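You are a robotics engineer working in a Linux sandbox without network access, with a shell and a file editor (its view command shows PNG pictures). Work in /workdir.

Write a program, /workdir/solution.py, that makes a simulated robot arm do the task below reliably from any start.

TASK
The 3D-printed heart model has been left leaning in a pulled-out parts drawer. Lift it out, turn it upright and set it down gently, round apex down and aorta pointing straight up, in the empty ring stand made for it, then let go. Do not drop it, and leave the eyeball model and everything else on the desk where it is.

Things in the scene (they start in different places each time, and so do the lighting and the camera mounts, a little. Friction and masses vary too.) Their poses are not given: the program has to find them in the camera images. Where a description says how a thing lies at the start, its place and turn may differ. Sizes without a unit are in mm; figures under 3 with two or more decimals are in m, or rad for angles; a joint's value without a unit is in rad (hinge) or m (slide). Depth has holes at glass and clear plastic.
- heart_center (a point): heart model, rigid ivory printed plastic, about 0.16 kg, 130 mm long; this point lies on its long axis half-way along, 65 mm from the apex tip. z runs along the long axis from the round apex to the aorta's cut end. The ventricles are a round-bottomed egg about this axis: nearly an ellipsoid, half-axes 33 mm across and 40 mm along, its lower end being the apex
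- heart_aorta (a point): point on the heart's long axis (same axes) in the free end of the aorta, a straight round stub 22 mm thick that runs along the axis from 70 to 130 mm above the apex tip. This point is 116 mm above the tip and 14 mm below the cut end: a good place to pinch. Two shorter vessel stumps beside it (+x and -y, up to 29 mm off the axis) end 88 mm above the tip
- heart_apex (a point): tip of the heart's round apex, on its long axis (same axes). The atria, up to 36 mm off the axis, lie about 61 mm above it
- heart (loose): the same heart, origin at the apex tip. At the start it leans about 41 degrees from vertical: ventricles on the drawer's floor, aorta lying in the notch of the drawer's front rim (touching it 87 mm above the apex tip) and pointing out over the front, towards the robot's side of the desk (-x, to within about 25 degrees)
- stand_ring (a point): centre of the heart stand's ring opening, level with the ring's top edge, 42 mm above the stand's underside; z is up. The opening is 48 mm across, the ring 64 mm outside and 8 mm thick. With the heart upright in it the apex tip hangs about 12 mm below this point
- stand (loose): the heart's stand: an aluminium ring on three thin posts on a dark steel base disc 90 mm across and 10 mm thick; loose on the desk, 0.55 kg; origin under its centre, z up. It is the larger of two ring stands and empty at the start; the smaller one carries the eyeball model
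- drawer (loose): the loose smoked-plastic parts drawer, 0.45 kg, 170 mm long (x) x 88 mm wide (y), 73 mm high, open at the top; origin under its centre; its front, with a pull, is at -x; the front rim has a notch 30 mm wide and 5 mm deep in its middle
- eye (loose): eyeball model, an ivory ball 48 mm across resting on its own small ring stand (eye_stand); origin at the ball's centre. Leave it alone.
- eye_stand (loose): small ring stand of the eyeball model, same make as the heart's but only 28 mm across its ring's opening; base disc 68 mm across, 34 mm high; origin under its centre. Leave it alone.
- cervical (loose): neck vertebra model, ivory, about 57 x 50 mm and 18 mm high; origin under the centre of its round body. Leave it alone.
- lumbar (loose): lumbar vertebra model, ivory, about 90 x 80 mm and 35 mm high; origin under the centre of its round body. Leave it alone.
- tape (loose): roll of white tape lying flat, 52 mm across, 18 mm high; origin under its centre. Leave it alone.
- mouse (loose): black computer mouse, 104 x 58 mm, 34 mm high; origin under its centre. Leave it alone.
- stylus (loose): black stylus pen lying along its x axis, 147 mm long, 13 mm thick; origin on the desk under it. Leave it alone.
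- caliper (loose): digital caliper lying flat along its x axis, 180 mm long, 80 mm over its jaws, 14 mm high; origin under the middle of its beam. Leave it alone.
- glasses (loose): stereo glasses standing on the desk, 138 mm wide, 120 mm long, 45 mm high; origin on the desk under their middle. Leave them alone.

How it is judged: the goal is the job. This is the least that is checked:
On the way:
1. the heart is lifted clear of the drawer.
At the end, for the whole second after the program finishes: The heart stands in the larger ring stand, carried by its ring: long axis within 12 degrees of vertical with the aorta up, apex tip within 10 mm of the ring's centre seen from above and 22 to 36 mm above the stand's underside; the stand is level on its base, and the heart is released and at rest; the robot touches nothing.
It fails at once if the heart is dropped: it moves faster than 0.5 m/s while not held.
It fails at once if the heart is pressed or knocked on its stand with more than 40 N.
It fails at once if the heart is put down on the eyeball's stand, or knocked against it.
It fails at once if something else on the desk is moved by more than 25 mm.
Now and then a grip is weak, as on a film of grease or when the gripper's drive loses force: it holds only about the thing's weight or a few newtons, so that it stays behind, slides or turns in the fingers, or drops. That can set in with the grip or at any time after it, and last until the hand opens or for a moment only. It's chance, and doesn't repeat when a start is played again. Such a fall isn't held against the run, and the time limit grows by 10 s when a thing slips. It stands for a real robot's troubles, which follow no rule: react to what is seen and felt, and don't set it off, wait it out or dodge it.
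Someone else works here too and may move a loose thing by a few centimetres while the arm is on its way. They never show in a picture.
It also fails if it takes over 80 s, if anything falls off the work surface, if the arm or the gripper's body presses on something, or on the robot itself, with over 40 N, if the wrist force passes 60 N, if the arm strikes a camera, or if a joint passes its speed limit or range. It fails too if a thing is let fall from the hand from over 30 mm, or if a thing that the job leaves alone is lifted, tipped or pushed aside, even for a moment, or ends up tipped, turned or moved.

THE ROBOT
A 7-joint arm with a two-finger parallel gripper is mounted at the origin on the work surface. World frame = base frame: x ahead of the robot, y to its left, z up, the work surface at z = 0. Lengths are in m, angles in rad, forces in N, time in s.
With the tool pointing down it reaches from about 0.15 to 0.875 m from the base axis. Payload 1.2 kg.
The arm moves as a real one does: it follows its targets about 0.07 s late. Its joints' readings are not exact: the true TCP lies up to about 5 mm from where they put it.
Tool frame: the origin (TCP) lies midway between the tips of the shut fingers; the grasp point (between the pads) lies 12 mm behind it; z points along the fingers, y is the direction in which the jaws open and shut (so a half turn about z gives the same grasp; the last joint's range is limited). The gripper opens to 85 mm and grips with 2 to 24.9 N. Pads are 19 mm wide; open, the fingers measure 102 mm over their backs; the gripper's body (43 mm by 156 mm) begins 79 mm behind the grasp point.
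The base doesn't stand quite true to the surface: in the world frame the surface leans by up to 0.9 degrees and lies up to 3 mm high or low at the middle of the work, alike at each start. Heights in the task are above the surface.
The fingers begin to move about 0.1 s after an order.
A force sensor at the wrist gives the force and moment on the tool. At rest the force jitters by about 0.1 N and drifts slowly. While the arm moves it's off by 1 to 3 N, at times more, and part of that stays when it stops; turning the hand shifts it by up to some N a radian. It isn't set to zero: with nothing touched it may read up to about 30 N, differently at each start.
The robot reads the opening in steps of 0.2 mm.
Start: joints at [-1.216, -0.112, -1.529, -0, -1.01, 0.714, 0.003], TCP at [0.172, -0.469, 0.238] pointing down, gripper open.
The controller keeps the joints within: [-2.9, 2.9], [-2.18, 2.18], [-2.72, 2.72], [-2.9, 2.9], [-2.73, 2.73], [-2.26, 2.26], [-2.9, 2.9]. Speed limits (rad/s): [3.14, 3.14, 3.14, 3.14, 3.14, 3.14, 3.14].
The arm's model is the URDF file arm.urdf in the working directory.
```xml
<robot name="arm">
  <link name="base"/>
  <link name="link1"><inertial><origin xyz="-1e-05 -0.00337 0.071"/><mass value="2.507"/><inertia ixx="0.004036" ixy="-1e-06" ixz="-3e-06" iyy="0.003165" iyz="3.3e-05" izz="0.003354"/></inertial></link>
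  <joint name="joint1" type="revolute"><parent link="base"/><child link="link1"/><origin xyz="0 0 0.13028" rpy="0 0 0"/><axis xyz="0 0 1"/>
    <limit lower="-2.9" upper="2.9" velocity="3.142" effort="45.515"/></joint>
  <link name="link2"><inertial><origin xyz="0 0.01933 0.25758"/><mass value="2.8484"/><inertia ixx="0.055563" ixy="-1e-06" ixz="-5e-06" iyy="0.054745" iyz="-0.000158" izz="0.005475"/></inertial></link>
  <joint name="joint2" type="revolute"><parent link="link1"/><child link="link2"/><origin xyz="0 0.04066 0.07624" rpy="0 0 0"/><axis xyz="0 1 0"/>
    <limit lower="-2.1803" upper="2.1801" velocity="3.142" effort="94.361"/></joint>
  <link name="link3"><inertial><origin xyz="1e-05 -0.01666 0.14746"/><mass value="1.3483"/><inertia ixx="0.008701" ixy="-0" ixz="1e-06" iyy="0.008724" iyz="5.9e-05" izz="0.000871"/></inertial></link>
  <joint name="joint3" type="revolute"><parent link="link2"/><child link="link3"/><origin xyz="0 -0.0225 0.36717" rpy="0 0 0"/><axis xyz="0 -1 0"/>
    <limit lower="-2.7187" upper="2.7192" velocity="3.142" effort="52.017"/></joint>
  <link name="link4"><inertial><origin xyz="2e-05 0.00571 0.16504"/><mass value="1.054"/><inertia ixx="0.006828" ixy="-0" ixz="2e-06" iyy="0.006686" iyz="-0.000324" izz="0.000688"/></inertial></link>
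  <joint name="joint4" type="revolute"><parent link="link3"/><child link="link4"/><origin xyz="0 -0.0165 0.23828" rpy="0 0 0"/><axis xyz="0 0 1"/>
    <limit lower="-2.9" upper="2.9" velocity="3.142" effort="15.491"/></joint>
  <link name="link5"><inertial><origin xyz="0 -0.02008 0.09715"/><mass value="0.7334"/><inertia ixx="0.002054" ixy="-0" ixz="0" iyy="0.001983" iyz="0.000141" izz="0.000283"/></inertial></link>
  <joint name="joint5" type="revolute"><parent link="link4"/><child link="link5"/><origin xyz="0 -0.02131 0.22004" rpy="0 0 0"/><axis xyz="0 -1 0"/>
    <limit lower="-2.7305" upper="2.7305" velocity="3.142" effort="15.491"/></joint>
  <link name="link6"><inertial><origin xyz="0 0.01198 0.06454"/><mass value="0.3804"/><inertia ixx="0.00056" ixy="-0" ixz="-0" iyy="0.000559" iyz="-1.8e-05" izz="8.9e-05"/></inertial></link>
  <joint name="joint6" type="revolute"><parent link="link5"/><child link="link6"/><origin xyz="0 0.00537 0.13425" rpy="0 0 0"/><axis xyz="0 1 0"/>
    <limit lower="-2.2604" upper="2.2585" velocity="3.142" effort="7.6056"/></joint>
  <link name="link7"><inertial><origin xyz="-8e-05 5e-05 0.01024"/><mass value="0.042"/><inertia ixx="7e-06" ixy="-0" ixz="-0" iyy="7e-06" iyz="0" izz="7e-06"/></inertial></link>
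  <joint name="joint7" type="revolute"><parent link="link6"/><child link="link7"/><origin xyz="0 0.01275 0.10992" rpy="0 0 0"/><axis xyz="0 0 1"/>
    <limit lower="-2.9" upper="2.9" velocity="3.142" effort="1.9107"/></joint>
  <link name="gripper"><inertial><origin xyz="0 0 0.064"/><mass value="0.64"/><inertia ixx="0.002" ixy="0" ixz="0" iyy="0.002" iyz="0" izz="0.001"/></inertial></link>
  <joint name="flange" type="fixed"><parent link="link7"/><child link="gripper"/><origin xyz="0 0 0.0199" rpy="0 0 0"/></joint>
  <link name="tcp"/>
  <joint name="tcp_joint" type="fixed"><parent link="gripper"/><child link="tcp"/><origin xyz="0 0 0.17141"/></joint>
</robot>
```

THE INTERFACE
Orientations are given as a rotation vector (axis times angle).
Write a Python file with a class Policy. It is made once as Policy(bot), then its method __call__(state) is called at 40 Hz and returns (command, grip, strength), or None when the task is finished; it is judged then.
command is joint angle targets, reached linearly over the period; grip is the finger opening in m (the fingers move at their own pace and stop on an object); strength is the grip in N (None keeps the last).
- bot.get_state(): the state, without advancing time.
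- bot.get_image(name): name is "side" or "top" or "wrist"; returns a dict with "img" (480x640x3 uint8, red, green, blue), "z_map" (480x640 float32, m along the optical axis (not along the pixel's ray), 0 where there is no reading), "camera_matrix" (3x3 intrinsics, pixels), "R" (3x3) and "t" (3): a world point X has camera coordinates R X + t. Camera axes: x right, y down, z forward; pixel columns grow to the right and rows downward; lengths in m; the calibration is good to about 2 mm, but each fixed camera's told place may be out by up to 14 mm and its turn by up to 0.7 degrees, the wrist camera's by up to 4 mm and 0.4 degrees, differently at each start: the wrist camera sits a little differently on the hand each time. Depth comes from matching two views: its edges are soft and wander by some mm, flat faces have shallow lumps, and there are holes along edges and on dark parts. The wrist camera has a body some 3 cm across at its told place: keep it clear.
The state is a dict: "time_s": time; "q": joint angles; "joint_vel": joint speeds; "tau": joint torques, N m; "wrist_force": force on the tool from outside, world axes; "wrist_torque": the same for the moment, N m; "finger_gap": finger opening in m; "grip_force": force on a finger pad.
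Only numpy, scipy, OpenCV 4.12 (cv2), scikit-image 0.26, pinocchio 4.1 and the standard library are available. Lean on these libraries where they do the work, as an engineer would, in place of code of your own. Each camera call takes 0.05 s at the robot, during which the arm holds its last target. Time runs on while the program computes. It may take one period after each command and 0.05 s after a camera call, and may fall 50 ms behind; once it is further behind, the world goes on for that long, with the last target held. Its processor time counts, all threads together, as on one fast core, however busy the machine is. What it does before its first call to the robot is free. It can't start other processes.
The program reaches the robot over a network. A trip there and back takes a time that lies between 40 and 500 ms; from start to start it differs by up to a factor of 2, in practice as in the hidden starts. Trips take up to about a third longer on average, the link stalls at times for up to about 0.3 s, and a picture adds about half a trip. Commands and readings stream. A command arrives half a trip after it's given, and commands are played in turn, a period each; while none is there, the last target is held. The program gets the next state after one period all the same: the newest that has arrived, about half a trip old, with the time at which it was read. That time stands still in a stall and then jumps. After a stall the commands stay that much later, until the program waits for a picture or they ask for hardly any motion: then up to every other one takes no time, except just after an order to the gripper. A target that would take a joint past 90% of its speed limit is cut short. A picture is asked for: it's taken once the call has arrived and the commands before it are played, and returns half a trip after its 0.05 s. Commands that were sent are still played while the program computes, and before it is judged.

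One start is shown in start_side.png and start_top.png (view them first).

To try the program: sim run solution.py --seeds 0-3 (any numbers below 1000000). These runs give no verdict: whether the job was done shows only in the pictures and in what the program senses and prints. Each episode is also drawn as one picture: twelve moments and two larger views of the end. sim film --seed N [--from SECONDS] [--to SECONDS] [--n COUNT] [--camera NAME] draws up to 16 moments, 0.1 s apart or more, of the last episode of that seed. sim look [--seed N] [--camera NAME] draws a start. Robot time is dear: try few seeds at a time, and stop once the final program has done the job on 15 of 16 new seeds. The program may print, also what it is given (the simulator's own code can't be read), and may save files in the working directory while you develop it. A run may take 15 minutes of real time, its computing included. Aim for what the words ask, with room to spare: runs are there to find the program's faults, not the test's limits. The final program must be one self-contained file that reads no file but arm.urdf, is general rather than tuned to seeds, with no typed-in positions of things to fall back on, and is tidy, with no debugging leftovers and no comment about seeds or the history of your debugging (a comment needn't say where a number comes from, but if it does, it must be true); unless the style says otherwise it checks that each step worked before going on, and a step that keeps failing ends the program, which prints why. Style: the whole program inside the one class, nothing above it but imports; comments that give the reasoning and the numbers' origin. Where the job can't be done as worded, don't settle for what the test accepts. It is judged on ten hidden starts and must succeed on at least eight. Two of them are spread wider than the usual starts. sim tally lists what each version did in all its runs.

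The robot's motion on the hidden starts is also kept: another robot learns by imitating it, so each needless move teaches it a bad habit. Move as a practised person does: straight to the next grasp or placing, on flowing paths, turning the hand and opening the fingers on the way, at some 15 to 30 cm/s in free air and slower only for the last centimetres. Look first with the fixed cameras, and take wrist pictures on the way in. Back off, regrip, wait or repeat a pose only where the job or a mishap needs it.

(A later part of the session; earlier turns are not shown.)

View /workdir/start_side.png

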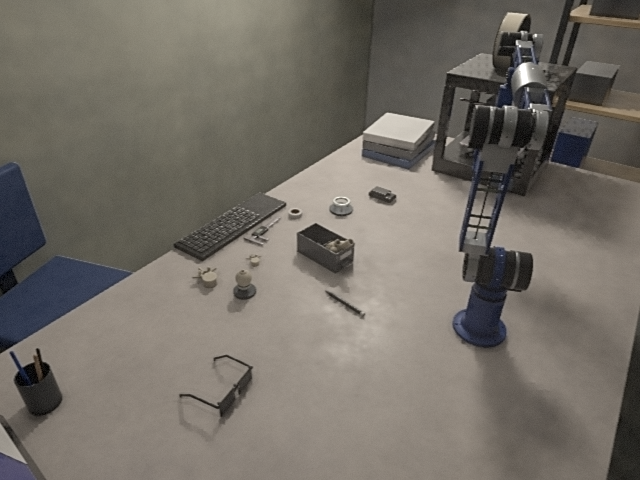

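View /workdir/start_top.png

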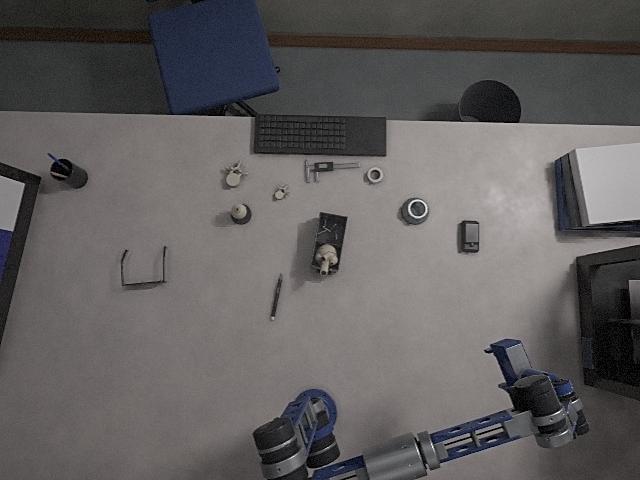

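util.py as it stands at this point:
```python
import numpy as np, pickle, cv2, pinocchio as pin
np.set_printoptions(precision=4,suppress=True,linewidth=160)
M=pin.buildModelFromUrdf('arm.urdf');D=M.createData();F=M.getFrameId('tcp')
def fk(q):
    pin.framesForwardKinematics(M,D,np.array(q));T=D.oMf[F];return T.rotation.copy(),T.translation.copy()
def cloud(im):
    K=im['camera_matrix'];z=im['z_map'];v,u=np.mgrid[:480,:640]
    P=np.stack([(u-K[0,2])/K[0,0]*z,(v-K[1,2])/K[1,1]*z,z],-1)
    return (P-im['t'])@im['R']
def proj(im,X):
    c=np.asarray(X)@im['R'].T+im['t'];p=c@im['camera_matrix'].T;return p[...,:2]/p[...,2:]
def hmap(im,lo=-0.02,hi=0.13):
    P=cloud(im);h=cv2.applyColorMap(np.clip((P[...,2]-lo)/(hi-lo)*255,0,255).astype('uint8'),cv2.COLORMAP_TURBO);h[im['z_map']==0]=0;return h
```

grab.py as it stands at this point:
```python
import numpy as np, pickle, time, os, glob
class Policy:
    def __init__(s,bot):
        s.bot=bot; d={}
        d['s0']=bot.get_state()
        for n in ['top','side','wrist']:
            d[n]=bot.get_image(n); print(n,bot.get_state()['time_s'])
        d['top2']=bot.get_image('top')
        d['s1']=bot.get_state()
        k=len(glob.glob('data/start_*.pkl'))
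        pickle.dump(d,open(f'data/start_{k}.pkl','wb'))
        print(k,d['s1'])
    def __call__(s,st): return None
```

```bash
cd /workdir; cat > solution.py <<'E'
from types import SimpleNamespace

import cv2
import numpy as np
import pinocchio as pin
from scipy import ndimage
from scipy.interpolate import CubicSpline
from scipy.optimize import least_squares
from scipy.spatial import cKDTree
from scipy.spatial.transform import Rotation


class Policy:
    """Lift the heart model out of its drawer and stand it upright in its ring.

    The top camera finds the heart and the ring. One wrist picture on the way in fixes the
    pinch on the aorta. A second, just short of the ring, shows the held heart and the ring
    together, so that camera and arm errors cancel. The seat itself is found by touch, and a
    last picture checks the result. A step that goes wrong raises Mishap; the heart is then
    looked for again and picked up from however it lies.

    Poses are 4x4 matrices. The heart's frame has its origin at the apex, z up the aorta.
    """

    class Mishap(Exception):
        """A step did not work."""

    DT = 1 / 40
    UP = np.array([0.0, 0.0, 1.0])
    TRIES = 5
    DEADLINE = 76.0             # s; the job has 80

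    # From the task's description.
    LEAN = np.radians(41)
    EGG = np.array([0.0, 0.0, 0.040])       # centre of the ventricles in the heart's frame
    RING_TOP = 0.042
    RING_RADIUS = 0.028         # midway between the opening's 24 mm and the outer 32 mm
    SEAT_DEPTH = 0.0125         # apex below the ring's top: 40 * (1 - sqrt(1 - (24/33)^2)) mm
    PAD_HALF_WIDTH = 0.0095

    # The wrist camera's told pose in the tool frame, read from its pictures with the arm at rest.
    CAMERA_AT = np.array([-0.0848, 0.0075, -0.1505])
    CAMERA_TURN = np.array([-0.2429, 0.2438, -1.5581])

    PINCH_AT = 0.114            # up the aorta: the whole pad bears on it, 10 mm above the stumps
    OPENING = 0.056             # 17 mm of play on each side of the 22 mm aorta
    GRIP = 24.0                 # the leaning heart's weight twists the pinch with some 0.07 N m
    GRIP_SEATING = 15.0         # upright it needs less, and a lighter pinch slides before it presses hard
    STANDOFF = 0.065            # the finger tips are then 30 mm above the aorta's end
    HOVER = 0.040               # a heart that slid the whole length of the pads still clears the ring
    CARRY_HEIGHT = 0.150        # of the egg's centre: its underside clears drawer and eyeball by 30 mm
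    CRUISE = 0.28               # m/s
    BUMP = 14.0                 # N; well over the sensor's error in motion, well under the 40 N limits

    def __init__(self, bot):
        self.bot = bot
        self.model = pin.buildModelFromUrdf("arm.urdf")
        self.data = self.model.createData()
        self.tcp = self.model.getFrameId("tcp")
        self.mount = self.pose(pin.exp3(self.CAMERA_TURN), self.CAMERA_AT)
        self.mount_error = np.zeros(3)
        self.rng = np.random.default_rng(0)
        self.build_heart_model()
        self.build_hand_model()
        self.state = bot.get_state()
        self.q = np.array(self.state["q"], float)
        self.opening = self.state["finger_gap"]
        self.strength = self.GRIP
        self.steps = self.job()

    def __call__(self, state):
        self.state = state
        if state["time_s"] > self.DEADLINE:
            print("Stopped: out of time.")
            return None
        try:
            next(self.steps)
        except StopIteration:
            return None
        return self.q.copy(), self.opening, self.strength

    # ------------------------------------------------------------------ the job

    def job(self):
        """Each yield sends one period's command."""
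        try:
            heart = self.survey()
        except self.Mishap as why:
            print(f"Stopped: {why}.")
            return
        for _ in range(self.TRIES):
            try:
                if heart is None:
                    heart = yield from self.search()
                heart = yield from self.pick(heart)
                yield from self.place(heart)
                heart, seated = yield from self.release()
                if seated:
                    print("Done: the heart stands upright in its ring.")
                    return
                print("The heart does not stand true in the ring; taking it again.")
            except self.Mishap as why:
                print(f"Mishap at {self.state['time_s']:.1f} s: {why}.")
                if self.holding() and self.aloft:
                    print("Stopped: nowhere known to put the heart, so it stays in the hand.")
                    return
                heart = None
        print(f"Stopped: the heart is not in its ring after {self.TRIES} tries.")

    def survey(self):
        """Find the ring and the leaning heart from above, before the arm moves."""
        self.aloft = False
        for _ in range(3):
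            view = self.look("top")
            self.ring = self.find_ring_from_above(view)
            heart = self.find_heart(view, self.attitudes([self.LEAN], 12, 1))
            if heart is not None and self.ring is not None:
                self.scene = self.obstacles(view, heart)
                return heart
        raise self.Mishap("the top camera shows no " + ("heart" if heart is None else "empty ring stand"))

    def search(self):
        """After a mishap: let go, draw back and find the heart, whichever way it lies now."""
        self.aloft = False
        yield from self.open_hand()
        tool = self.fk(self.q)
        if tool[2, 3] < 0.16:
            yield from self.move(self.shifted(tool, -self.STANDOFF * tool[:3, 2]), guard=None)
        any_way = self.attitudes(np.radians([15, 45, 75, 105, 140]), 8, 4)
        for _ in range(3):
            for camera in ("wrist", "top", "side"):
                view = self.look(camera)
                heart = self.find_heart(view, any_way)
                if heart is not None:
                    self.scene = self.obstacles(view, heart)
                    return heart
            # The hand may hide it: rise and swing aside, towards the middle of the desk.
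            tool = self.fk(self.q)
            swing = self.pose(pin.exp3(-np.copysign(0.4, tool[1, 3]) * self.UP), np.zeros(3))
            goal = swing @ tool
            goal[2, 3] = max(goal[2, 3], 0.28)
            yield from self.move(goal)
        raise self.Mishap("no camera shows the heart")

    def pick(self, heart):
        """Come in, look once more from close by, and pinch the aorta. Returns the heart's pose."""
        grasp = self.plan_grasp(heart)
        for _ in range(4):
            self.opening = self.OPENING
            standoff = self.shifted(grasp, -self.STANDOFF * grasp[:3, 2])
            yield from self.move(standoff, via=self.way_to(standoff))
            view = self.look("wrist")
            heart = self.find_heart(view, heart[None, :3, :3], near=heart)
            if heart is None:
                raise self.Mishap("the heart is not where it was seen")
            self.scene = self.obstacles(view, heart)
            grasp = self.plan_grasp(heart)
            aside = (grasp[:3, 3] - standoff[:3, 3]) @ standoff[:3, :2]
            if np.linalg.norm(aside) < 0.035 and self.angle(grasp, standoff) < 0.5:
                break
        else:
            raise self.Mishap("the heart does not keep still")
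        # The finger tips reach the aorta's end 28 mm before the grasp: be in line by then.
        in_line = grasp[:3, 3] - 0.040 * grasp[:3, 2]
        yield from self.move(grasp, via=[in_line], turn=(0.0, 0.6), end_speed=0.06)
        yield from self.pinch()
        return heart

    def pinch(self):
        """Shut the fingers and feel that they have the aorta."""
        self.opening, self.strength = 0.0, self.GRIP
        gaps = []
        for _ in range(int(2.5 / self.DT)):
            yield
            gaps.append(self.state["finger_gap"])
            if self.holding() and self.state["grip_force"] > 0.6 * self.GRIP:
                return
            if gaps[-1] < 0.012:
                break
        if not self.holding():
            raise self.Mishap(f"the fingers stopped at {gaps[-1] * 1e3:.0f} mm, not on the aorta")

    def place(self, heart):
        """Lift the heart out, turn it upright on the way, and lower it until the ring carries it."""
        tool = self.fk(self.q)
        held = np.linalg.inv(tool) @ heart
        egg = self.apply(held, self.EGG)
        goal = self.hover_pose(self.plan_seat(held, self.q)[0])
        start, end = self.apply(tool, egg), self.apply(goal, egg)
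        # The compartment leaves the egg only 3 mm of play, so it goes straight up, and the turn
        # begins 50 mm up, where its widest part is past the rim.
        top = [np.append(p[:2], self.ring[2] - self.RING_TOP + self.CARRY_HEIGHT) for p in (start, end)]
        via = [top[0], self.bow(*top), top[1]]
        length = np.linalg.norm(np.diff([start, *via, end], axis=0), axis=1).sum()
        yield from self.move(goal, via=via, pivot=egg, turn=(0.05 / length, 1.0), start_speed=0.07,
                             guard=self.guard_carry)
        self.aloft = True
        for _ in range(6):
            view = self.look("wrist")
            self.guard_grip()
            held = self.find_held_heart(view, held)
            ring = self.find_ring_close_by(view)
            if ring is None:
                ring = self.find_ring_from_above(self.look("top"))
                if ring is None:
                    raise self.Mishap("the ring stand is no longer to be seen")
            moved, self.ring = np.linalg.norm((ring - self.ring)[:2]), ring
            seat = self.plan_seat(held, self.q, keep_heading=True)[0]
            egg = self.apply(held, self.EGG)
            if moved < 0.035 and self.angle(seat, view.tool) < 0.2:
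                if (yield from self.lower(seat, held)):
                    return
            yield from self.move(self.hover_pose(seat), pivot=egg, guard=self.guard_grip,
                                 via=[self.apply(self.fk(self.q), egg) * [1, 1, 0]
                                      + self.apply(self.hover_pose(seat), egg)[2] * self.UP])
        raise self.Mishap("the heart will not seat in the ring")

    def lower(self, seat, held):
        """Lower the heart into the ring by touch. True if the ring took it at the expected height."""
        self.strength = self.GRIP_SEATING
        rest = np.array(self.state["wrist_force"])
        felt = []

        def touched():
            self.guard_grip()
            felt.append((self.state["wrist_force"] - rest)[2])
            return min(felt[-3:]) > 3.0

        # Readings and commands take up to half a second for the round trip; at the creeping
        # speed that presses on by no more than 2 mm.
        past, creep = 0.004, 0.004
        bottom = self.shifted(seat, -past * self.UP)
        yield from self.move(bottom, via=[seat[:3, 3] + 0.018 * self.UP], turn=(0.0, 0.6), end_speed=creep,
                             slow_for=past + 0.002, guard=touched, brake=0.05)
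        for _ in range(int(1.0 / self.DT)):
            if touched() or self.arrived():
                break
            yield
        contact = self.fk(self.state["q"])[2, 3] - seat[2, 3]
        if touched():
            # Take back what was commanded beyond the touch, so the ring bears only the weight.
            here = self.fk(self.q)
            yield from self.move(self.shifted(here, (seat[2, 3] + contact - here[2, 3]) * self.UP),
                                 guard=None, ease=0.1)
            if contact < 0.003:
                return True
        # An early touch or none at all: the stand was moved or the heart slid. See which.
        view = self.look("wrist")
        self.guard_grip()
        heart = view.tool @ self.find_held_heart(view, held)
        if self.is_seated(heart, self.find_ring_close_by(view)):
            return True
        print(f"The heart did not meet the ring as expected ({contact * 1e3:+.0f} mm); lining it up again.")
        self.strength = self.GRIP
        return False

    def release(self):
        """Let go, draw the fingers off the aorta and look. Returns the heart's pose and a verdict."""
        self.aloft = False
        yield from self.open_hand()
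        tool = self.fk(self.q)
        yield from self.move(self.shifted(tool, -self.STANDOFF * tool[:3, 2]))
        view = self.look("wrist")
        upright = self.pose(np.eye(3), self.ring - self.SEAT_DEPTH * self.UP)
        heart = self.find_heart(view, self.attitudes([0.0], 1, 8), near=upright)
        if heart is None:
            raise self.Mishap("the heart is not in the ring after letting go")
        ring = self.find_ring_close_by(view)
        self.scene = self.obstacles(view, heart)
        return heart, self.is_seated(heart, self.ring if ring is None else ring)

    def open_hand(self):
        self.opening = self.OPENING
        for _ in range(int(2.0 / self.DT)):
            if self.state["finger_gap"] > 0.030:
                return
            yield
        raise self.Mishap("the fingers do not open")

    def is_seated(self, heart, ring):
        """The job's limits (12 degrees, 10 mm aside, 6 mm high) less a margin for measuring."""
        if ring is None:
            return False
        off = heart[:3, 3] - (ring - self.SEAT_DEPTH * self.UP)
        tilt = np.degrees(np.arccos(np.clip(heart[2, 2], -1, 1)))
        print(f"Heart: {tilt:.1f} deg from upright, apex {np.linalg.norm(off[:2]) * 1e3:.1f} mm aside, "
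              f"{off[2] * 1e3:+.1f} mm above its seat.")
        return tilt < 8 and np.linalg.norm(off[:2]) < 0.007 and abs(off[2]) < 0.004

    def holding(self):
        return self.opening == 0 and 0.017 < self.state["finger_gap"] < 0.028

    def guard_grip(self):
        if not self.holding():
            raise self.Mishap("the heart slipped out of the fingers")

    def guard_bump(self):
        if np.linalg.norm(self.state["wrist_force"] - self.force_at_rest) > self.BUMP:
            raise self.Mishap("the hand met something on its way")

    def guard_carry(self):
        self.guard_grip()
        self.guard_bump()

    # ------------------------------------------------------------------ grasp and seat

    def build_hand_model(self):
        """Spheres (x, y, z, radius) in the tool frame that stand for the open hand and the wrist."""
        y = self.OPENING / 2
        fingers = [(x, s * (y + out), z, r) for s in (-1, 1) for x in (-0.005, 0.005)
                   for z, out, r in ((-0.005, 0.004, 0.005), (-0.020, 0.005, 0.006),
                                     (-0.040, 0.008, 0.008), (-0.065, 0.012, 0.012))]
        body = [(0, y, z, 0.026) for y in (-0.06, -0.03, 0, 0.03, 0.06) for z in (-0.11, -0.15)]
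        wrist = [(0, 0, z, 0.055) for z in (-0.22, -0.30)]
        self.hand = np.array(fingers + body + wrist + [(*self.CAMERA_AT, 0.028)])

    def clearance(self, tool):
        """Least distance from the hand to the desk and to the things last seen on it."""
        centres = self.apply(tool, self.hand[:, :3])
        to_things = self.scene.tree.query(centres, distance_upper_bound=0.08)[0]
        to_desk = centres[:, 2] - centres[:, :2] @ self.scene.desk[:2] - self.scene.desk[2]
        return (np.minimum(to_things, to_desk) - self.hand[:, 3]).min()

    def plan_grasp(self, heart):
        """Choose the pinch on the aorta: jaws across it, the hand slanted to it by some angle.

        The hand leans by the heart's lean less the slant when picking, and by the slant when
        placing. In the drawer 20 degrees shares the turn evenly, and lets the camera see past the
        heart to the ring. A heart lying on the desk needs a larger slant.
        """
        axis, tool = heart[:3, 2], self.fk(self.q)
        level = np.cross(self.UP, axis) if abs(axis[2]) < 0.97 else np.cross(axis, np.cross(tool[:3, 1], axis))
        level /= np.linalg.norm(level)
        options = []
        for roll in np.radians(np.arange(0, 360, 20)):
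            jaw = pin.exp3(roll * axis) @ level
            for slant in np.radians([20, 35, 50, 62, 74]):
                z = pin.exp3(slant * jaw) @ -axis
                lean = np.arccos(-z[2])
                if lean > np.radians(60):
                    continue
                frame = np.column_stack([np.cross(jaw, z), jaw, z])
                # The pads' middle is 12 mm behind the tips; near the desk only the tips will fit.
                for depth in (0.012, 0.006):
                    grasp = self.pose(frame, heart[:3, 3] + self.PINCH_AT * axis + depth * z)
                    cost = lean ** 2 + 1.3 * slant ** 2 + 0.1 * self.angle(grasp, tool) + 40 * (0.012 - depth)
                    options.append((cost, grasp))
        best, least = None, np.inf
        for cost, grasp in sorted(options, key=lambda option: option[0]):
            if cost >= least:
                break
            room = min(self.clearance(grasp), self.clearance(self.shifted(grasp, -0.03 * grasp[:3, 2])))
            cost += 200 * max(0.0, 0.003 - room)
            if cost >= least or room < -0.006:
                continue
            q = self.reach(grasp, self.q)
            if q is not None:
                best, least = grasp, cost
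        if best is None:
            raise self.Mishap("the aorta cannot be reached as the heart lies")
        return best

    def plan_seat(self, held, q, keep_heading=False):
        """The tool pose that stands the held heart upright in the ring, and the joints for it.

        The heart may face any way, so the heading is the one that costs the arm least.
        """
        tool = self.fk(q)
        axis = (tool @ held)[:3, 2]
        righted = Rotation.align_vectors([self.UP], [axis])[0].as_matrix() @ tool[:3, :3]
        apex = self.ring - self.SEAT_DEPTH * self.UP
        best, least = None, np.inf
        for heading in np.radians(sorted(range(-165, 181, 15), key=abs)):
            if 0.5 * abs(heading) >= least:
                break
            frame = pin.exp3(heading * self.UP) @ righted
            seat = self.pose(frame, apex - frame @ held[:3, 3])
            joints = self.reach(seat, q)
            if joints is None:
                continue
            # The fingers sit around the aorta here; only what stands near the ring can be in the way.
            cost = 0.5 * abs(heading) + 100 * max(0.0, 0.010 - self.clearance(seat))
            if not keep_heading:
                cost += 0.5 * np.sum((joints - q)[3:] ** 2) + joints[3] ** 2
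            if cost < least:
                best, least = (seat, joints), cost
        if best is None:
            raise self.Mishap("the ring cannot be reached with the heart upright")
        return best

    def hover_pose(self, seat):
        """Above the seat and 15 mm away from the camera's side, where the heart hides little of the ring."""
        away = -(seat[:3, :3] @ self.CAMERA_AT) * [1, 1, 0]
        return self.shifted(seat, self.HOVER * self.UP + 0.015 * away / np.linalg.norm(away))

    # ------------------------------------------------------------------ motion

    @staticmethod
    def pose(rotation, position):
        pose = np.eye(4)
        pose[:3, :3], pose[:3, 3] = rotation, position
        return pose

    @staticmethod
    def apply(pose, points):
        return points @ pose[:3, :3].T + pose[:3, 3]

    @staticmethod
    def angle(a, b):
        return np.linalg.norm(pin.log3(a[:3, :3] @ b[:3, :3].T))

    def shifted(self, pose, offset):
        return self.pose(pose[:3, :3], pose[:3, 3] + offset)

    def fk(self, q):
        pin.framesForwardKinematics(self.model, self.data, np.asarray(q, float))
        return self.data.oMf[self.tcp].homogeneous.copy()

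    def ik(self, goal, q):
        """Joints for a tool pose, from q on; None if there are none inside the joints' ranges.

        Joints 5 and 6 are parallel. The spare freedom goes to sharing the wrist's bend between
        them as in the start posture (1.01 to 0.714).
        """
        share = np.array([0, 0, 0, 0, 0.714, 1.01, 0])
        q = q.copy()
        for _ in range(25):
            tool = self.fk(q)
            error = np.concatenate([goal[:3, 3] - tool[:3, 3], pin.log3(goal[:3, :3] @ tool[:3, :3].T),
                                    [-share @ q]])
            if np.abs(error[:6]).max() < 5e-5:
                inside = (q > self.model.lowerPositionLimit + 0.05) & (q < self.model.upperPositionLimit - 0.05)
                return q if inside.all() else None
            jac = np.vstack([pin.computeFrameJacobian(self.model, self.data, q, self.tcp,
                                                      pin.LOCAL_WORLD_ALIGNED), share])
            step = np.linalg.solve(jac.T @ jac + 1e-5 * np.eye(7), jac.T @ error)
            q += step * min(1.0, 0.5 / np.abs(step).max())
        return None

    def reach(self, goal, q):
        """Joints at a distant pose that the arm can get to without a flip, or None."""
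        tool = self.fk(q)
        corners = np.array([tool[:3, 3], self.bow(tool[:3, 3], goal[:3, 3]), goal[:3, 3]])
        spin = pin.log3(goal[:3, :3] @ tool[:3, :3].T)
        count = 1 + int(max(np.linalg.norm(corners[2] - corners[0]) / 0.15, np.linalg.norm(spin) / 0.5))
        for s in np.arange(1, count + 1) / count:
            point = np.array([(1 - s) ** 2, 2 * s * (1 - s), s ** 2]) @ corners
            q = self.ik(self.pose(pin.exp3(s * spin) @ tool[:3, :3], point), q)
            # A nearly straight wrist or elbow is close to a singularity.
            if q is None or q[4] > -0.15 or q[2] > -0.35:
                return None
        return q

    @staticmethod
    def bow(a, b):
        """The midpoint of a move, pushed out if need be so the hand keeps 0.38 m from the base axis."""
        mid = (a + b) / 2
        radius = np.hypot(*mid[:2])
        wanted = min(0.38, (np.hypot(*a[:2]) + np.hypot(*b[:2])) / 2)
        return mid * np.append([max(1.0, wanted / radius)] * 2, 1.0)

    def way_to(self, standoff):
        """Corners for the empty hand: across at least 0.14 m up, over everything on the desk."""
        start, end = self.fk(self.q)[:3, 3], standoff[:3, 3]
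        if np.linalg.norm(end - start) < 0.06:
            return []
        rise = np.append(start[:2], max(start[2], 0.14))
        drop = end - standoff[:3, 2] * max(0.0, 0.14 - end[2]) / -standoff[2, 2]
        return [rise, self.bow(rise, drop), drop]

    @staticmethod
    def rounded(corners):
        """Points along a polyline whose corners are cut by parabolas, and the distance along it."""
        kept = [corners[0]]
        for corner in corners[1:-1]:
            if min(np.linalg.norm(corner - kept[-1]), np.linalg.norm(corner - corners[-1])) > 0.004:
                kept.append(corner)
        kept.append(corners[-1])
        points = [kept[0]]
        s = np.linspace(0, 1, 25)[:, None]
        for before, corner, after in zip(kept, kept[1:], kept[2:]):
            a, b = before - corner, after - corner
            # A sharp corner is cut by at most 50 mm; a slight one is spread over half of each leg.
            slight = a @ b < -0.7 * np.linalg.norm(a) * np.linalg.norm(b)
            a, b = (v * (0.5 if slight else min(0.5, 0.05 / np.linalg.norm(v))) for v in (a, b))
            points.extend(corner + (1 - s) ** 2 * a + s ** 2 * b)
        points = np.array(points + [kept[-1]])
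        return points, np.append(0, np.cumsum(np.linalg.norm(np.diff(points, axis=0), axis=1) + 1e-9))

    def move(self, goal, via=(), pivot=np.zeros(3), turn=(0.0, 1.0), start_speed=CRUISE, end_speed=CRUISE,
             slow_for=0.01, guard=guard_bump, ease=0.4, brake=0.2):
        """One flowing move of the tool to a pose.

        The point `pivot` of the tool frame passes the corners `via`; the hand turns during the
        share `turn` of the way. The first and last `slow_for` metres are taken at the given speeds.
        A guard that returns True, or raises Mishap, brings the arm to rest within `brake` seconds.
        """
        tool = self.fk(self.q)
        points, along = self.rounded([self.apply(tool, pivot), *via, self.apply(goal, pivot)])
        length, spin = along[-1], pin.log3(goal[:3, :3] @ tool[:3, :3].T)
        knots = np.linspace(0, 1, 8 + int(max(length / 0.012, np.linalg.norm(spin) / 0.06)))
        joints = [self.q]
        for s in knots[1:]:
            u = np.clip((s - turn[0]) / (turn[1] - turn[0]), 0, 1)
            frame = pin.exp3(u * u * (3 - 2 * u) * spin) @ tool[:3, :3]
            point = np.array([np.interp(s * length, along, points[:, i]) for i in range(3)])
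            joints.append(self.ik(self.pose(frame, point - frame @ pivot), joints[-1]))
            if joints[-1] is None or np.abs(joints[-1] - joints[-2]).max() > 0.6:
                raise self.Mishap("the arm cannot follow the way there")
        path = CubicSpline(knots, joints)

        # Time each bit of the way by the tightest of the hand's speed and 1.5 rad/s (half the
        # joints' limit), then smooth the progress over `ease` seconds to soften every change of speed.
        s = np.linspace(0, 1, 400)
        mid = (s[1:] + s[:-1]) / 2 * length
        speed = np.minimum.reduce([start_speed + 6 * np.maximum(mid - slow_for, 0),
                                   end_speed + 6 * np.maximum(length - mid - slow_for, 0),
                                   np.full_like(mid, self.CRUISE)])
        spans = np.maximum(np.diff(s) * length / speed, np.abs(np.diff(path(s), axis=0)).max(axis=1) / 1.5)
        times = np.append(0, np.cumsum(spans + 1e-9))
        window = np.hanning(int(ease / self.DT) + 2)[1:-1]
        clock = np.arange(1 - len(window), np.ceil(times[-1] / self.DT) + len(window)) * self.DT
        progress = np.convolve(np.interp(clock, times, s), window / window.sum(), "valid")

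        self.force_at_rest = np.array(self.state["wrist_force"])
        check = self.guard_bump if guard is Policy.guard_bump else guard
        tick, rate, stopping, mishap = 0.0, 1.0, False, None
        while tick < len(progress) - 1:
            if check and not stopping:
                try:
                    stopping = bool(check())
                except self.Mishap as why:
                    stopping, mishap = True, why
            if stopping:
                rate -= self.DT / brake
                if rate <= 0:
                    break
            tick += rate
            self.q = path(np.interp(tick, np.arange(len(progress)), progress))
            yield
        if mishap:
            raise mishap

    def arrived(self):
        return np.linalg.norm(self.fk(self.state["q"])[2, 3] - self.fk(self.q)[2, 3]) < 0.0003

    # ------------------------------------------------------------------ pictures

    def look(self, camera):
        """Take a picture; give each pixel its world point, its height over the desk and its colour."""
        shot = self.bot.get_image(camera)
        self.state = self.bot.get_state()
        depth, k = shot["z_map"], shot["camera_matrix"]
        rows, cols = np.ogrid[:depth.shape[0], :depth.shape[1]]
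        local = np.dstack([depth * ((cols - k[0, 2]) / k[0, 0]).astype(np.float32),
                           depth * ((rows - k[1, 2]) / k[1, 1]).astype(np.float32), depth])
        view = SimpleNamespace(close=camera == "wrist", depth=depth, k=k, valid=depth > 0,
                               camera=np.linalg.inv(self.pose(shot["R"], shot["t"])))
        if view.close:
            # Depth is smeared across edges; keep the pixels whose neighbours lie within 6 mm.
            block = np.ones((3, 3), np.uint8)
            spread = cv2.dilate(depth, block) - cv2.erode(np.where(view.valid, depth, 9), block)
            view.sharp = view.valid & (spread < 0.006)
            view.tool = view.camera @ np.linalg.inv(self.mount)
            if self.state["finger_gap"] > 0.04:
                self.calibrate_on_fingers(local[view.sharp & (depth < 0.2)])
            view.camera = self.shifted(view.camera, -view.tool[:3, :3] @ self.mount_error)
        else:
            view.sharp = view.valid
        view.points = cv2.transform(local, view.camera[:3])

        # The desk is the plane that most points near z = 0 lie in.
        thin, colour = view.points[::8, ::8], shot["img"][::8, ::8]
        low = view.valid[::8, ::8] & (np.abs(thin[..., 2]) < 0.04) & (np.hypot(thin[..., 0], thin[..., 1]) < 0.9)
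        thin, colour = thin[low], colour[low]
        if len(thin) < 50:
            raise self.Mishap(f"the {camera} camera does not show the desk")
        basis = np.column_stack([thin[:, :2], np.ones(len(thin))])
        view.desk = np.array([0, 0, np.median(thin[:, 2])])
        for band in (0.015, 0.008, 0.005):
            flat = np.abs(basis @ view.desk - thin[:, 2]) < band
            view.desk = np.linalg.lstsq(basis[flat], thin[flat, 2], rcond=None)[0]
        view.height = view.points @ np.append(-view.desk[:2], 1).astype(np.float32) - np.float32(view.desk[2])
        # Colours relative to the desk's do not depend on the lamps.
        blur = 5 if view.close else 3
        view.colour = cv2.GaussianBlur(shot["img"].astype(np.float32), (blur, blur), 0)
        view.colour /= np.median(colour[flat], axis=0).astype(np.float32)
        return view

    def calibrate_on_fingers(self, local):
        """Measure the wrist camera's offset across the tool from the fingers' flat sides, which face it."""
        points, half = self.apply(self.mount, local), self.state["finger_gap"] / 2
        points = points[(np.abs(points[:, 0] + self.PAD_HALF_WIDTH) < 0.008) & (np.abs(points[:, 2] + 0.035) < 0.025)
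                        & (np.abs(np.abs(points[:, 1]) - half) < 0.02)]
        if len(points) < 100:
            return
        face = np.percentile(points[:, 0], 25)
        points = points[np.abs(points[:, 0] - face) < 0.001]
        sides = [points[sign * points[:, 1] > 0] for sign in (-1, 1)]
        if min(map(len, sides)) > 30:
            # The inner face of a finger adds points on its inner edge only, so compare the outer edges.
            middle = (np.percentile(sides[0][:, 1], 10) + np.percentile(sides[1][:, 1], 90)) / 2
            self.mount_error = np.clip([np.median(points[:, 0]) + self.PAD_HALF_WIDTH, middle, 0], -0.006, 0.006)

    def obstacles(self, view, heart):
        """What stands on the desk, less the heart and the robot's own hand."""
        step = (slice(None, None, 3),) * 2 if view.close else (slice(None),) * 2
        points = view.points[step][(view.sharp & (view.height > 0.012) & (view.height < 0.10))[step]]
        points = points[np.hypot(points[:, 0], points[:, 1]) < 1.0]
        # A fixed camera smears the heart's outline by about a centimetre.
        other = self.heart_distance(self.apply(np.linalg.inv(heart), points))[0] > (0.006 if view.close else 0.015)
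        to_hand = cKDTree(self.apply(self.fk(self.q), self.hand[:, :3])).query(points)[0]
        return SimpleNamespace(tree=cKDTree(points[other & (to_hand > 0.025)]), desk=view.desk)

    # ------------------------------------------------------------------ the heart

    def build_heart_model(self):
        """Tabulate the signed distance to the heart, and its gradient, on a 2 mm grid.

        Egg and aorta are as the task gives them. The atria and the stumps were fitted to wrist
        camera depth of the model. Sizes here are in mm.
        """
        self.grid_origin, self.grid_step = np.array([-0.07, -0.07, -0.03]), 0.002
        grid = np.stack(np.mgrid[-70:71:2, -70:71:2, -30:161:2], axis=-1) + 1e-3

        def ellipsoid(centre, radii):
            unit = (grid - centre) / radii
            size = np.linalg.norm(unit, axis=-1)
            return size * (size - 1) / np.linalg.norm(unit / radii, axis=-1)

        def cylinder(start, end, radius):
            axis = np.subtract(end, start)
            half = np.linalg.norm(axis) / 2
            along = (grid - start) @ axis / (2 * half)
            out = np.linalg.norm(grid - start - along[..., None] * axis / (2 * half), axis=-1) - radius
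            past = np.abs(along - half) - half
            return np.minimum(np.maximum(out, past), 0) + np.hypot(np.maximum(out, 0), np.maximum(past, 0))

        distance = 1e-3 * np.minimum.reduce([
            ellipsoid((0, 0, 40), (33, 33, 40)), cylinder((0, 0, 60), (0, 0, 130), 11),
            ellipsoid((7.8, 19, 60.8), (14, 14, 14.3)), ellipsoid((-0.3, -20.2, 61.7), (15.5, 15.5, 15.6)),
            cylinder((18.8, -7.6, 60), (21.8, 4.3, 87.6), 8.3), cylinder((3, -22.5, 62), (1.5, -20.4, 83), 6.1)])
        normal = np.stack(np.gradient(distance), axis=-1)
        normal /= np.linalg.norm(normal, axis=-1, keepdims=True) + 1e-12
        self.field = np.concatenate([distance[..., None], normal], axis=-1)
        shell = self.rng.permutation(np.argwhere(np.abs(distance) < 0.001))[:500]
        self.skin_normals = normal[tuple(shell.T)]
        self.skin = self.grid_origin + shell * self.grid_step - distance[tuple(shell.T)][:, None] * self.skin_normals

    def heart_distance(self, points):
        """Signed distance and outward normal at points of the heart's frame."""
        cell = np.rint((points - self.grid_origin) / self.grid_step).astype(int)
        cell = np.clip(cell, 0, np.array(self.field.shape[:3]) - 1)
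        entry = self.field[cell[..., 0], cell[..., 1], cell[..., 2]]
        rest = points - self.grid_origin - cell * self.grid_step
        return entry[..., 0] + np.einsum("...i,...i", entry[..., 1:], rest), entry[..., 1:]

    @staticmethod
    def attitudes(leans, headings, rolls):
        """Trial rotations of the heart. At roll 0 its x side is uppermost, as in the drawer."""
        return Rotation.from_euler("ZYZ", [(2 * np.pi * h / headings, -lean, 2 * np.pi * r / rolls) for lean in leans
                                           for h in range(headings) for r in range(rolls)]).as_matrix()

    def ivory_patches(self, view):
        """World points of each raised ivory patch big enough to be the heart."""
        # Measured against the desk, the heart is 1.05 to 1.2 times as red as blue; drawer, stands
        # and fingers are under 1.02 or darker than a quarter of the desk.
        red, blue = view.colour[..., 0], view.colour[..., 2]
        ivory = view.valid & (red > 1.04 * blue) & (red > 0.27) & (view.height > 0.018) & (view.height < 0.26)
        ivory = cv2.morphologyEx(ivory.astype(np.uint8), cv2.MORPH_CLOSE, np.ones((3, 3), np.uint8))
        count, labels, stats, _ = cv2.connectedComponentsWithStats(ivory)
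        if view.close:
            labels = labels * cv2.erode(ivory, np.ones((3, 3), np.uint8))
        for label in 1 + np.flatnonzero(stats[1:, cv2.CC_STAT_AREA] > 100):
            left, top, width, height, area = stats[label]
            box = (slice(top, top + height), slice(left, left + width))
            patch = (labels[box] == label) & view.sharp[box]
            if patch.sum() < 60:
                continue
            area = area * (np.median(view.depth[box][patch]) / view.k[0, 0]) ** 2
            points = view.points[box][patch]
            # The egg alone shows 34 cm2 and is 66 mm high; the vertebrae are under 36 mm.
            if 0.0012 < area < 0.012 and np.percentile(view.height[box][patch], 90) > 0.045 \
                    and np.hypot(*points[:, :2].mean(axis=0)) < 0.9:
                yield self.rng.permutation(points).astype(float)

    def align(self, points, frames, apexes, scales):
        """Robust Gauss-Newton fit of many trial poses at once, with a shrinking inlier scale."""
        centre = np.array([0, 0, 0.06])
        damping = np.diag([1, 1, 1] + [0.002] * 3) * 0.002 * len(points)
        for scale in scales:
            local = (points - apexes[:, None]) @ frames
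            distance, normal = self.heart_distance(local)
            jac = np.concatenate([normal, np.cross(local - centre, normal)], axis=-1)
            weighted = (jac / (1 + (distance[..., None] / scale) ** 2)).transpose(0, 2, 1)
            step = np.linalg.solve(weighted @ jac + damping, weighted @ distance[..., None])[..., 0]
            turned = frames @ Rotation.from_rotvec(step[:, 3:]).as_matrix()
            apexes = apexes + np.einsum("kij,kj->ki", frames, step[:, :3] + centre) - turned @ centre
            frames = turned
        return frames, apexes

    def agreement(self, view, points, frames, apexes, noise):
        """Share of the points that lie on the model, less the share of it the camera sees through."""
        on_model = np.exp(-0.5 * (self.heart_distance((points - apexes[:, None]) @ frames)[0] / noise) ** 2)
        skin = self.skin @ frames.transpose(0, 2, 1) + apexes[:, None]
        local = self.apply(np.linalg.inv(view.camera), skin)
        pixel = np.rint((local / local[..., 2:]) @ view.k.T).astype(int)
        seen = view.depth[np.clip(pixel[..., 1], 0, view.depth.shape[0] - 1),
                          np.clip(pixel[..., 0], 0, view.depth.shape[1] - 1)]
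        return on_model.mean(axis=1) - 2 * (seen > local[..., 2] + 3 * noise + 0.004).mean(axis=1)

    def find_heart(self, view, frames, near=None):
        """The heart's pose in a picture, or None. Trial rotations `frames` start the fit."""
        noise = 0.002 if view.close else 0.005
        best, score = None, 0.5
        for points in self.ivory_patches(view):
            middle = points.mean(axis=0)
            if near is not None and np.linalg.norm(middle - self.apply(near, self.EGG)) > 0.11:
                continue
            # Start each trial with the side it shows to the camera centred on the patch.
            facing = np.maximum(((view.camera[:3, 3] - middle) @ frames) @ self.skin_normals.T, 0)
            shown = facing @ self.skin / facing.sum(axis=1, keepdims=True)
            trials = self.align(points[:120], frames, middle - np.einsum("kij,kj->ki", frames, shown),
                                np.geomspace(0.012, noise, 9))
            keep = np.argsort(-self.agreement(view, points[:120], *trials, noise))[:4]
            trials = self.align(points[:700], trials[0][keep], trials[1][keep], np.geomspace(2 * noise, 0.6 * noise, 10))
            scores = self.agreement(view, points[:700], *trials, noise)
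            if scores.max() > score:
                best, score = self.pose(trials[0][scores.argmax()], trials[1][scores.argmax()]), scores.max()
        return best

    def find_held_heart(self, view, held):
        """The heart's pose in the tool frame. A weak pinch lets it swing about the jaws' axis."""
        expected = view.tool @ held
        swings = Rotation.from_rotvec(np.radians(np.arange(-60, 61, 20))[:, None] * view.tool[:3, 1]).as_matrix()
        heart = self.find_heart(view, swings @ expected[:3, :3], near=expected)
        if heart is None:
            raise self.Mishap("the wrist camera does not show the heart in the hand")
        return np.linalg.inv(view.tool) @ heart

    # ------------------------------------------------------------------ the ring

    @staticmethod
    def annulus(inner, outer, cell):
        """An averaging kernel over a ring of a map with the given cell size."""
        reach = int(outer / cell) + 1
        radius = cell * np.hypot(*np.mgrid[-reach:reach + 1, -reach:reach + 1])
        kernel = ((radius >= inner) & (radius <= outer)).astype(np.float32)
        return kernel / kernel.sum()

    def find_ring_from_above(self, view):
        """The empty ring in the top picture: a raised bright circle around a dark, low middle."""
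        cell = (view.camera[2, 3] - view.desk[2] - self.RING_TOP) / view.k[0, 0]
        grey = view.colour.mean(axis=2)
        height = np.where(view.valid, view.height, 0.02).astype(np.float32)
        rim, middle = self.annulus(0.025, 0.031, cell), self.annulus(0, 0.015, cell)
        bright, dark = cv2.filter2D(grey, -1, rim), cv2.filter2D(grey, -1, middle)
        raised = cv2.filter2D(height, -1, rim)
        score = np.minimum(bright - dark, 0.4) * np.clip(raised - cv2.filter2D(height, -1, middle), 0, 0.02)
        # The tape roll is a bright ring too, but 18 mm high and pale inside; drawer and eyeball
        # stand over 70 mm high.
        tallest = ndimage.maximum_filter(cv2.blur(height, (3, 3)), int(0.06 / cell))
        reachable = np.hypot(view.points[..., 0], view.points[..., 1]) < 0.9
        score *= (dark < 0.45) & (raised > 0.018) & (tallest < 0.058) & (reachable | ~view.valid)
        row, col = np.unravel_index(score.argmax(), score.shape)
        if score[row, col] < 0.001:
            return None
        ray, eye = view.camera[:3, :3] @ np.linalg.solve(view.k, [col, row, 1.0]), view.camera[:3, 3]
        normal = np.append(-view.desk[:2], 1)
        point = eye + ray * (view.desk[2] + self.RING_TOP - normal @ eye) / (normal @ ray)
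        # The arm knows the desk within 3 mm of z = 0; this camera's height is less sure than that.
        return np.append(point[:2], self.RING_TOP)

    def find_ring_close_by(self, view):
        """The centre of the ring's top in a wrist picture, from whatever arc of it shows; or None."""
        reach, cell = 0.11, 0.002
        level = view.sharp & (np.abs(view.height - self.RING_TOP + 0.002) < 0.007)
        level &= view.colour[..., 0] < 1.06 * view.colour[..., 2]
        points = view.points[level].astype(float)
        points = points[np.abs(points[:, :2] - self.ring[:2]).max(axis=1) < reach]
        filled = np.zeros((int(2 * reach / cell) + 1,) * 2, np.float32)
        filled[tuple(((points[:, :2] - self.ring[:2] + reach) / cell).astype(int).T)] = 1
        votes = sum(weight * cv2.filter2D(filled, -1, self.annulus(inner, outer, cell), borderType=cv2.BORDER_CONSTANT)
                    for weight, inner, outer in ((1, 0.024, 0.032), (-1, 0.036, 0.042), (-1, 0.0, 0.020)))
        if votes.max() < 0.15:
            return None
        centre = self.ring[:2] - reach + cell * (np.array(np.unravel_index(votes.argmax(), votes.shape)) + 0.5)
        points = points[np.abs(np.linalg.norm(points[:, :2] - centre, axis=1) - self.RING_RADIUS) < 0.008]
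        top = np.append(centre, 1) @ view.desk + self.RING_TOP

        def off_ring(ring):
            # Signed distance to a ring of 8 x 8 mm section.
            out = np.abs(np.linalg.norm(points[:, :2] - ring[:2], axis=1) - self.RING_RADIUS) - 0.004
            above = points[:, 2] - ring[2]
            return np.minimum(np.maximum(out, above), 0) + np.hypot(np.maximum(out, 0), np.maximum(above, 0))

        return least_squares(off_ring, np.append(centre, top), loss="soft_l1", f_scale=0.001, x_scale=0.001).x
E
cat > off.py <<'E'
from util import *
import glob,time
from solution import Policy
class Bot:
    def get_state(s): return s.st
    def get_image(s,n): return s.im
b=Bot();b.st=pickle.load(open('data/start_0.pkl','rb'))['s0'];p=Policy(b)
def look(im,st,n):
    b.im=im;b.st=st;p.q=st['q'].copy();return p.look(n)
def desc(H):
    if H is None: return None
    R=H[:3,:3];return (p.apply(H,np.array([0,0,.116]))*1e3).round(1),np.degrees([np.arccos(R[2,2]),np.arctan2(-R[1,2],-R[0,2]),np.arctan2(R[2,1],R[2,0])]).round(1)
anyw=p.attitudes(np.radians([15, 45, 75, 105, 140]), 8, 4)
if __name__=='__main__':
  for k in range(6):
    d=pickle.load(open(f'data/start_{k}.pkl','rb'))
    for n in ('top','top2','side'):
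        t=time.process_time();v=look(d[n],d['s1'],n);t1=time.process_time();r=p.find_ring_from_above(v) if n!='side' else None;t2=time.process_time()
        H=p.find_heart(v,p.attitudes([p.LEAN],12,1));t3=time.process_time();H2=p.find_heart(v,anyw)
        print(k,n,r,desc(H),desc(H2),np.diff([t,t1,t2,t3,time.process_time()]).round(3))
  for f in sorted(glob.glob('data/g2*')):
    ims,log=pickle.load(open(f,'rb'))
    for im in ims:
        v=look(im,im['st'],im['name'])
        if im is ims[1]:p.ring=p.find_ring_from_above(v);print(p.ring)
        t=time.process_time();H=p.find_heart(v,anyw);t=time.process_time()-t
        r=p.find_ring_close_by(v) if im is ims[-1] or im is ims[-2] else None
        print(im['name'],desc(H),p.mount_error*1e3,round(t,3),r,None if r is None else r[2]-np.r_[r[:2],1]@v.desk)
E
OMP_NUM_THREADS=1 OPENBLAS_NUM_THREADS=1 python off.py
```

```text
0 top [ 0.5067 -0.353   0.042 ] (array([450.1, -63.9,  96.1]), array([ 42.4, -43.1,   2.5])) (array([450.3, -63.7,  96.3]), array([ 42.3, -43.4,   3.9])) [0.005 0.04  0.017 0.061]
0 top2 [ 0.5066 -0.353   0.042 ] (array([447.5, -66.8,  96.3]), array([ 41.9, -38.6,   2.9])) (array([448.1, -66.4,  96.3]), array([ 41.7, -39.7,   1.7])) [0.004 0.039 0.015 0.063]
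0 side None (array([436.6, -69. ,  71.1]), array([ 46.6, -41.1, -18. ])) (array([436.9, -69.4,  77. ]), array([ 44. , -41.1, 147. ])) [0.004 0.    0.015 0.065]
1 top [ 0.4838 -0.0849  0.042 ] (array([ 550.3, -251.1,   98.3]), array([ 42. , -35.5, -13.9])) (array([ 550.3, -251.1,   98.3]), array([ 42. , -35.5, -14. ])) [0.004 0.037 0.014 0.059]
1 top2 [ 0.4838 -0.0849  0.042 ] (array([ 550.6, -252.7,   96.1]), array([ 41.2, -33.3, -16.9])) (array([ 550.6, -252.8,   96. ]), array([ 41.2, -33.2, -17.1])) [0.004 0.04  0.015 0.063]
1 side None None None [0.004 0.    0.015 0.064]
2 top [0.5981 0.3878 0.042 ] (array([551.8, 129.8,  81. ]), array([44.1,  4.2, 11. ])) (array([551.5, 129.8,  81.2]), array([44.2,  4.1, 12.5])) [0.005 0.04  0.015 0.071]
2 top2 [0.5948 0.3878 0.042 ] (array([552.8, 129.8,  83.8]), array([42.8,  4.6, 12.2])) (array([552.8, 129.8,  83.8]), array([42.8,  4.6, 12.2])) [0.004 0.04  0.015 0.07 ]
2 side None (array([558.3, 101.8,  85.4]), array([ 45.6,   0.9, -13.3])) (array([559. , 102. ,  88.6]), array([ 44.4,  -0.3, 157.7])) [0.004 0.    0.017 0.075]
3 top [0.4703 0.3562 0.042 ] (array([509.3, -44.3,  95. ]), array([44.8, 20. ,  0.5])) (array([509.3, -44.3,  95. ]), array([44.8, 20. ,  0.5])) [0.005 0.042 0.015 0.075]
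3 top2 [0.4734 0.3596 0.042 ] (array([509.6, -44.5,  98.7]), array([42.6, 18.1, -2.5])) (array([509.6, -44.8,  98.7]), array([42.5, 18.4, -2.8])) [0.005 0.042 0.016 0.071]
3 side None (array([511. , -38.5, 105.7]), array([46.5, 22. ,  0.3])) (array([513.2, -39. , 104. ]), array([ 47. ,  29.1, -13.5])) [0.004 0.    0.015 0.068]
4 top [ 0.7049 -0.0146  0.042 ] (array([ 440.2, -296.3,   91.3]), array([ 42.4, -15.5,  -2.7])) (array([ 440.3, -296.4,   91.2]), array([ 42.3, -15.5,  -2.5])) [0.005 0.042 0.016 0.081]
4 top2 [ 0.705  -0.0146  0.042 ] (array([ 439.7, -293.8,   90.3]), array([ 42.1, -17.5,  -1.5])) (array([ 439.9, -293.8,   90.2]), array([ 42. , -17.5,  -1.8])) [0.009 0.039 0.016 0.07 ]
4 side None None (array([ 495.4, -385.3,   25.1]), array([100.1,  92.8, -42.8])) [0.004 0.    0.017 0.072]
5 top [ 0.5726 -0.2593  0.042 ] (array([378. , 335.8,  89.2]), array([42. , -1.6, -3.7])) (array([378. , 335.7,  89.2]), array([42. , -1.6, -3.7])) [0.005 0.042 0.016 0.073]
5 top2 [ 0.5726 -0.2626  0.042 ] (array([379.3, 339.1,  87.6]), array([44.5, -5.6, -2.2])) (array([379.3, 339.1,  87.6]), array([44.5, -5.6, -2.2])) [0.005 0.042 0.016 0.074]
5 side None (array([379.4, 333.3,  89.1]), array([46. ,  1.1, -2.7])) (array([379.4, 333.3,  89.1]), array([46. ,  1.3, -3.9])) [0.004 0.    0.016 0.077]
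wrist None [-3.9783 -1.4004  0.    ] 0.002 None None
[ 0.5726 -0.2625  0.042 ]
top (array([378.5, 334. ,  89.7]), array([41.5, -1.1, -0.9])) [-3.9783 -1.4004  0.    ] 0.075 None None
wrist (array([381.8, 332.8,  95.6]), array([41.4,  1.6,  8.7])) [-3.9322 -1.7039  0.    ] 0.075 None None
wrist (array([381.9, 333. ,  95.5]), array([41.8,  0.8,  8.2])) [-3.9627 -1.5455  0.    ] 0.072 None None
wrist (array([382.5, 332.6,  95.6]), array([41.6,  1.4,  8.2])) [-3.9728 -1.4843  0.    ] 0.071 None None
top (array([378.1, 335. ,  88.8]), array([43.7, -3. , -2.1])) [-3.9728 -1.4843  0.    ] 0.074 None None
side (array([379.2, 335.5,  90.3]), array([  46.6,   -3. , -175. ])) [-3.9728 -1.4843  0.    ] 0.075 None None
wrist (array([382.5, 332.6,  95.7]), array([41.6,  1.5,  7.8])) [-3.996  -1.5336  0.    ] 0.042 None None
wrist (array([383.1, 333.3,  96.2]), array([41.4,  0.8,  7.7])) [-3.9463 -1.5015  0.    ] 0.041 None None
wrist (array([382. , 332.7,  95.6]), array([41.3,  0.9,  8.2])) [-3.9626 -1.4872  0.    ] 0.044 None None
wrist None [-3.9535 -1.5971  0.    ] 0.038 [ 0.5832 -0.268   0.041 ] 0.041821309909148216
wrist None [-3.9673 -1.54    0.    ] 0.038 [ 0.579  -0.2667  0.0409] 0.0418474872292286
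wrist None [ 1.1574 -2.1358  0.    ] 0.003 None None
[ 0.5035 -0.3528  0.042 ]
top (array([449.4, -68.7,  96.7]), array([ 41.3, -38.2,   5.3])) [ 1.1574 -2.1358  0.    ] 0.089 None None
wrist (array([443.9, -68.1,  96.4]), array([ 41.3, -41.8,   5.8])) [ 1.1567 -2.128   0.    ] 0.041 None None
wrist (array([444.4, -68.3,  96.9]), array([ 41.3, -42.1,   6.1])) [ 1.0992 -2.1912  0.    ] 0.043 None None
wrist (array([443.9, -68.8,  97.3]), array([ 41.3, -41.5,   6. ])) [ 1.0574 -2.1848  0.    ] 0.042 None None
top (array([448.3, -68.8,  96.4]), array([ 41.7, -36.7,   8.2])) [ 1.0574 -2.1848  0.    ] 0.075 None None
side (array([436.1, -65. ,  83.2]), array([ 41.4, -45.7,  42. ])) [ 1.0574 -2.1848  0.    ] 0.081 None None
wrist (array([445.1, -69.6,  97. ]), array([ 41.8, -41.2,   6.2])) [ 1.12   -2.2544  0.    ] 0.047 None None
wrist (array([444.2, -70.2,  97.7]), array([ 41.2, -41.6,   5.8])) [ 1.066 -2.104  0.   ] 0.051 None None
wrist (array([445.1, -70.2,  96.7]), array([ 41.9, -41. ,   5.5])) [ 1.0669 -2.2519  0.    ] 0.044 None None
wrist (array([446. , -69.5,  97.2]), array([ 42.1, -42.3,   6.2])) [ 1.0415 -2.1115  0.    ] 0.04 [ 0.5014 -0.3596  0.043 ] 0.04199432375901578
wrist (array([444.5, -72. ,  98.3]), array([ 41.2, -39.4,   6.1])) [ 1.121  -2.1661  0.    ] 0.042 [ 0.5018 -0.359   0.0431] 0.042022600653116526
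wrist None [-1.3956 -1.0069  0.    ] 0.002 None None
[0.4734 0.3597 0.042 ]
top (array([510.6, -45.8,  96.8]), array([42.9, 21.6, -6.9])) [-1.3956 -1.0069  0.    ] 0.082 None None
wrist (array([511.7, -36.4,  98.3]), array([41.9, 17.9, -0.1])) [-1.3939 -0.909   0.    ] 0.044 None None
wrist (array([512.5, -38. ,  98.4]), array([41.8, 19.9,  0.3])) [-1.4362 -0.8351  0.    ] 0.041 None None
wrist (array([512.7, -37.9,  98. ]), array([42.1, 19.9,  0.2])) [-1.4474 -0.8924  0.    ] 0.042 None None
top (array([509.5, -44.6,  97. ]), array([42.9, 19.4, -0.4])) [-1.4474 -0.8924  0.    ] 0.081 None None
side (array([510.4, -38.3, 105.3]), array([46.4, 22.4,  0.6])) [-1.4474 -0.8924  0.    ] 0.045 None None
wrist (array([513.6, -35.8,  97.6]), array([41.7, 20. ,  1.3])) [-1.4496 -0.8834  0.    ] 0.046 None None
wrist (array([513.4, -37. ,  97.8]), array([41.5, 20.4,  1.2])) [-1.451 -0.863  0.   ] 0.042 None None
wrist (array([513.4, -35.2,  97.6]), array([42.2, 19.6,  0.7])) [-1.455  -1.0868  0.    ] 0.04 None None
wrist (array([512.5, -33.7,  95.2]), array([  42.1,   17.5, -168. ])) [-1.4781 -0.9893  0.    ] 0.041 [0.4554 0.3922 0.0443] 0.04197029938589807
wrist None [-1.4357 -0.8793  0.    ] 0.003 [0.4563 0.3921 0.0443] 0.04196967963624764
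```

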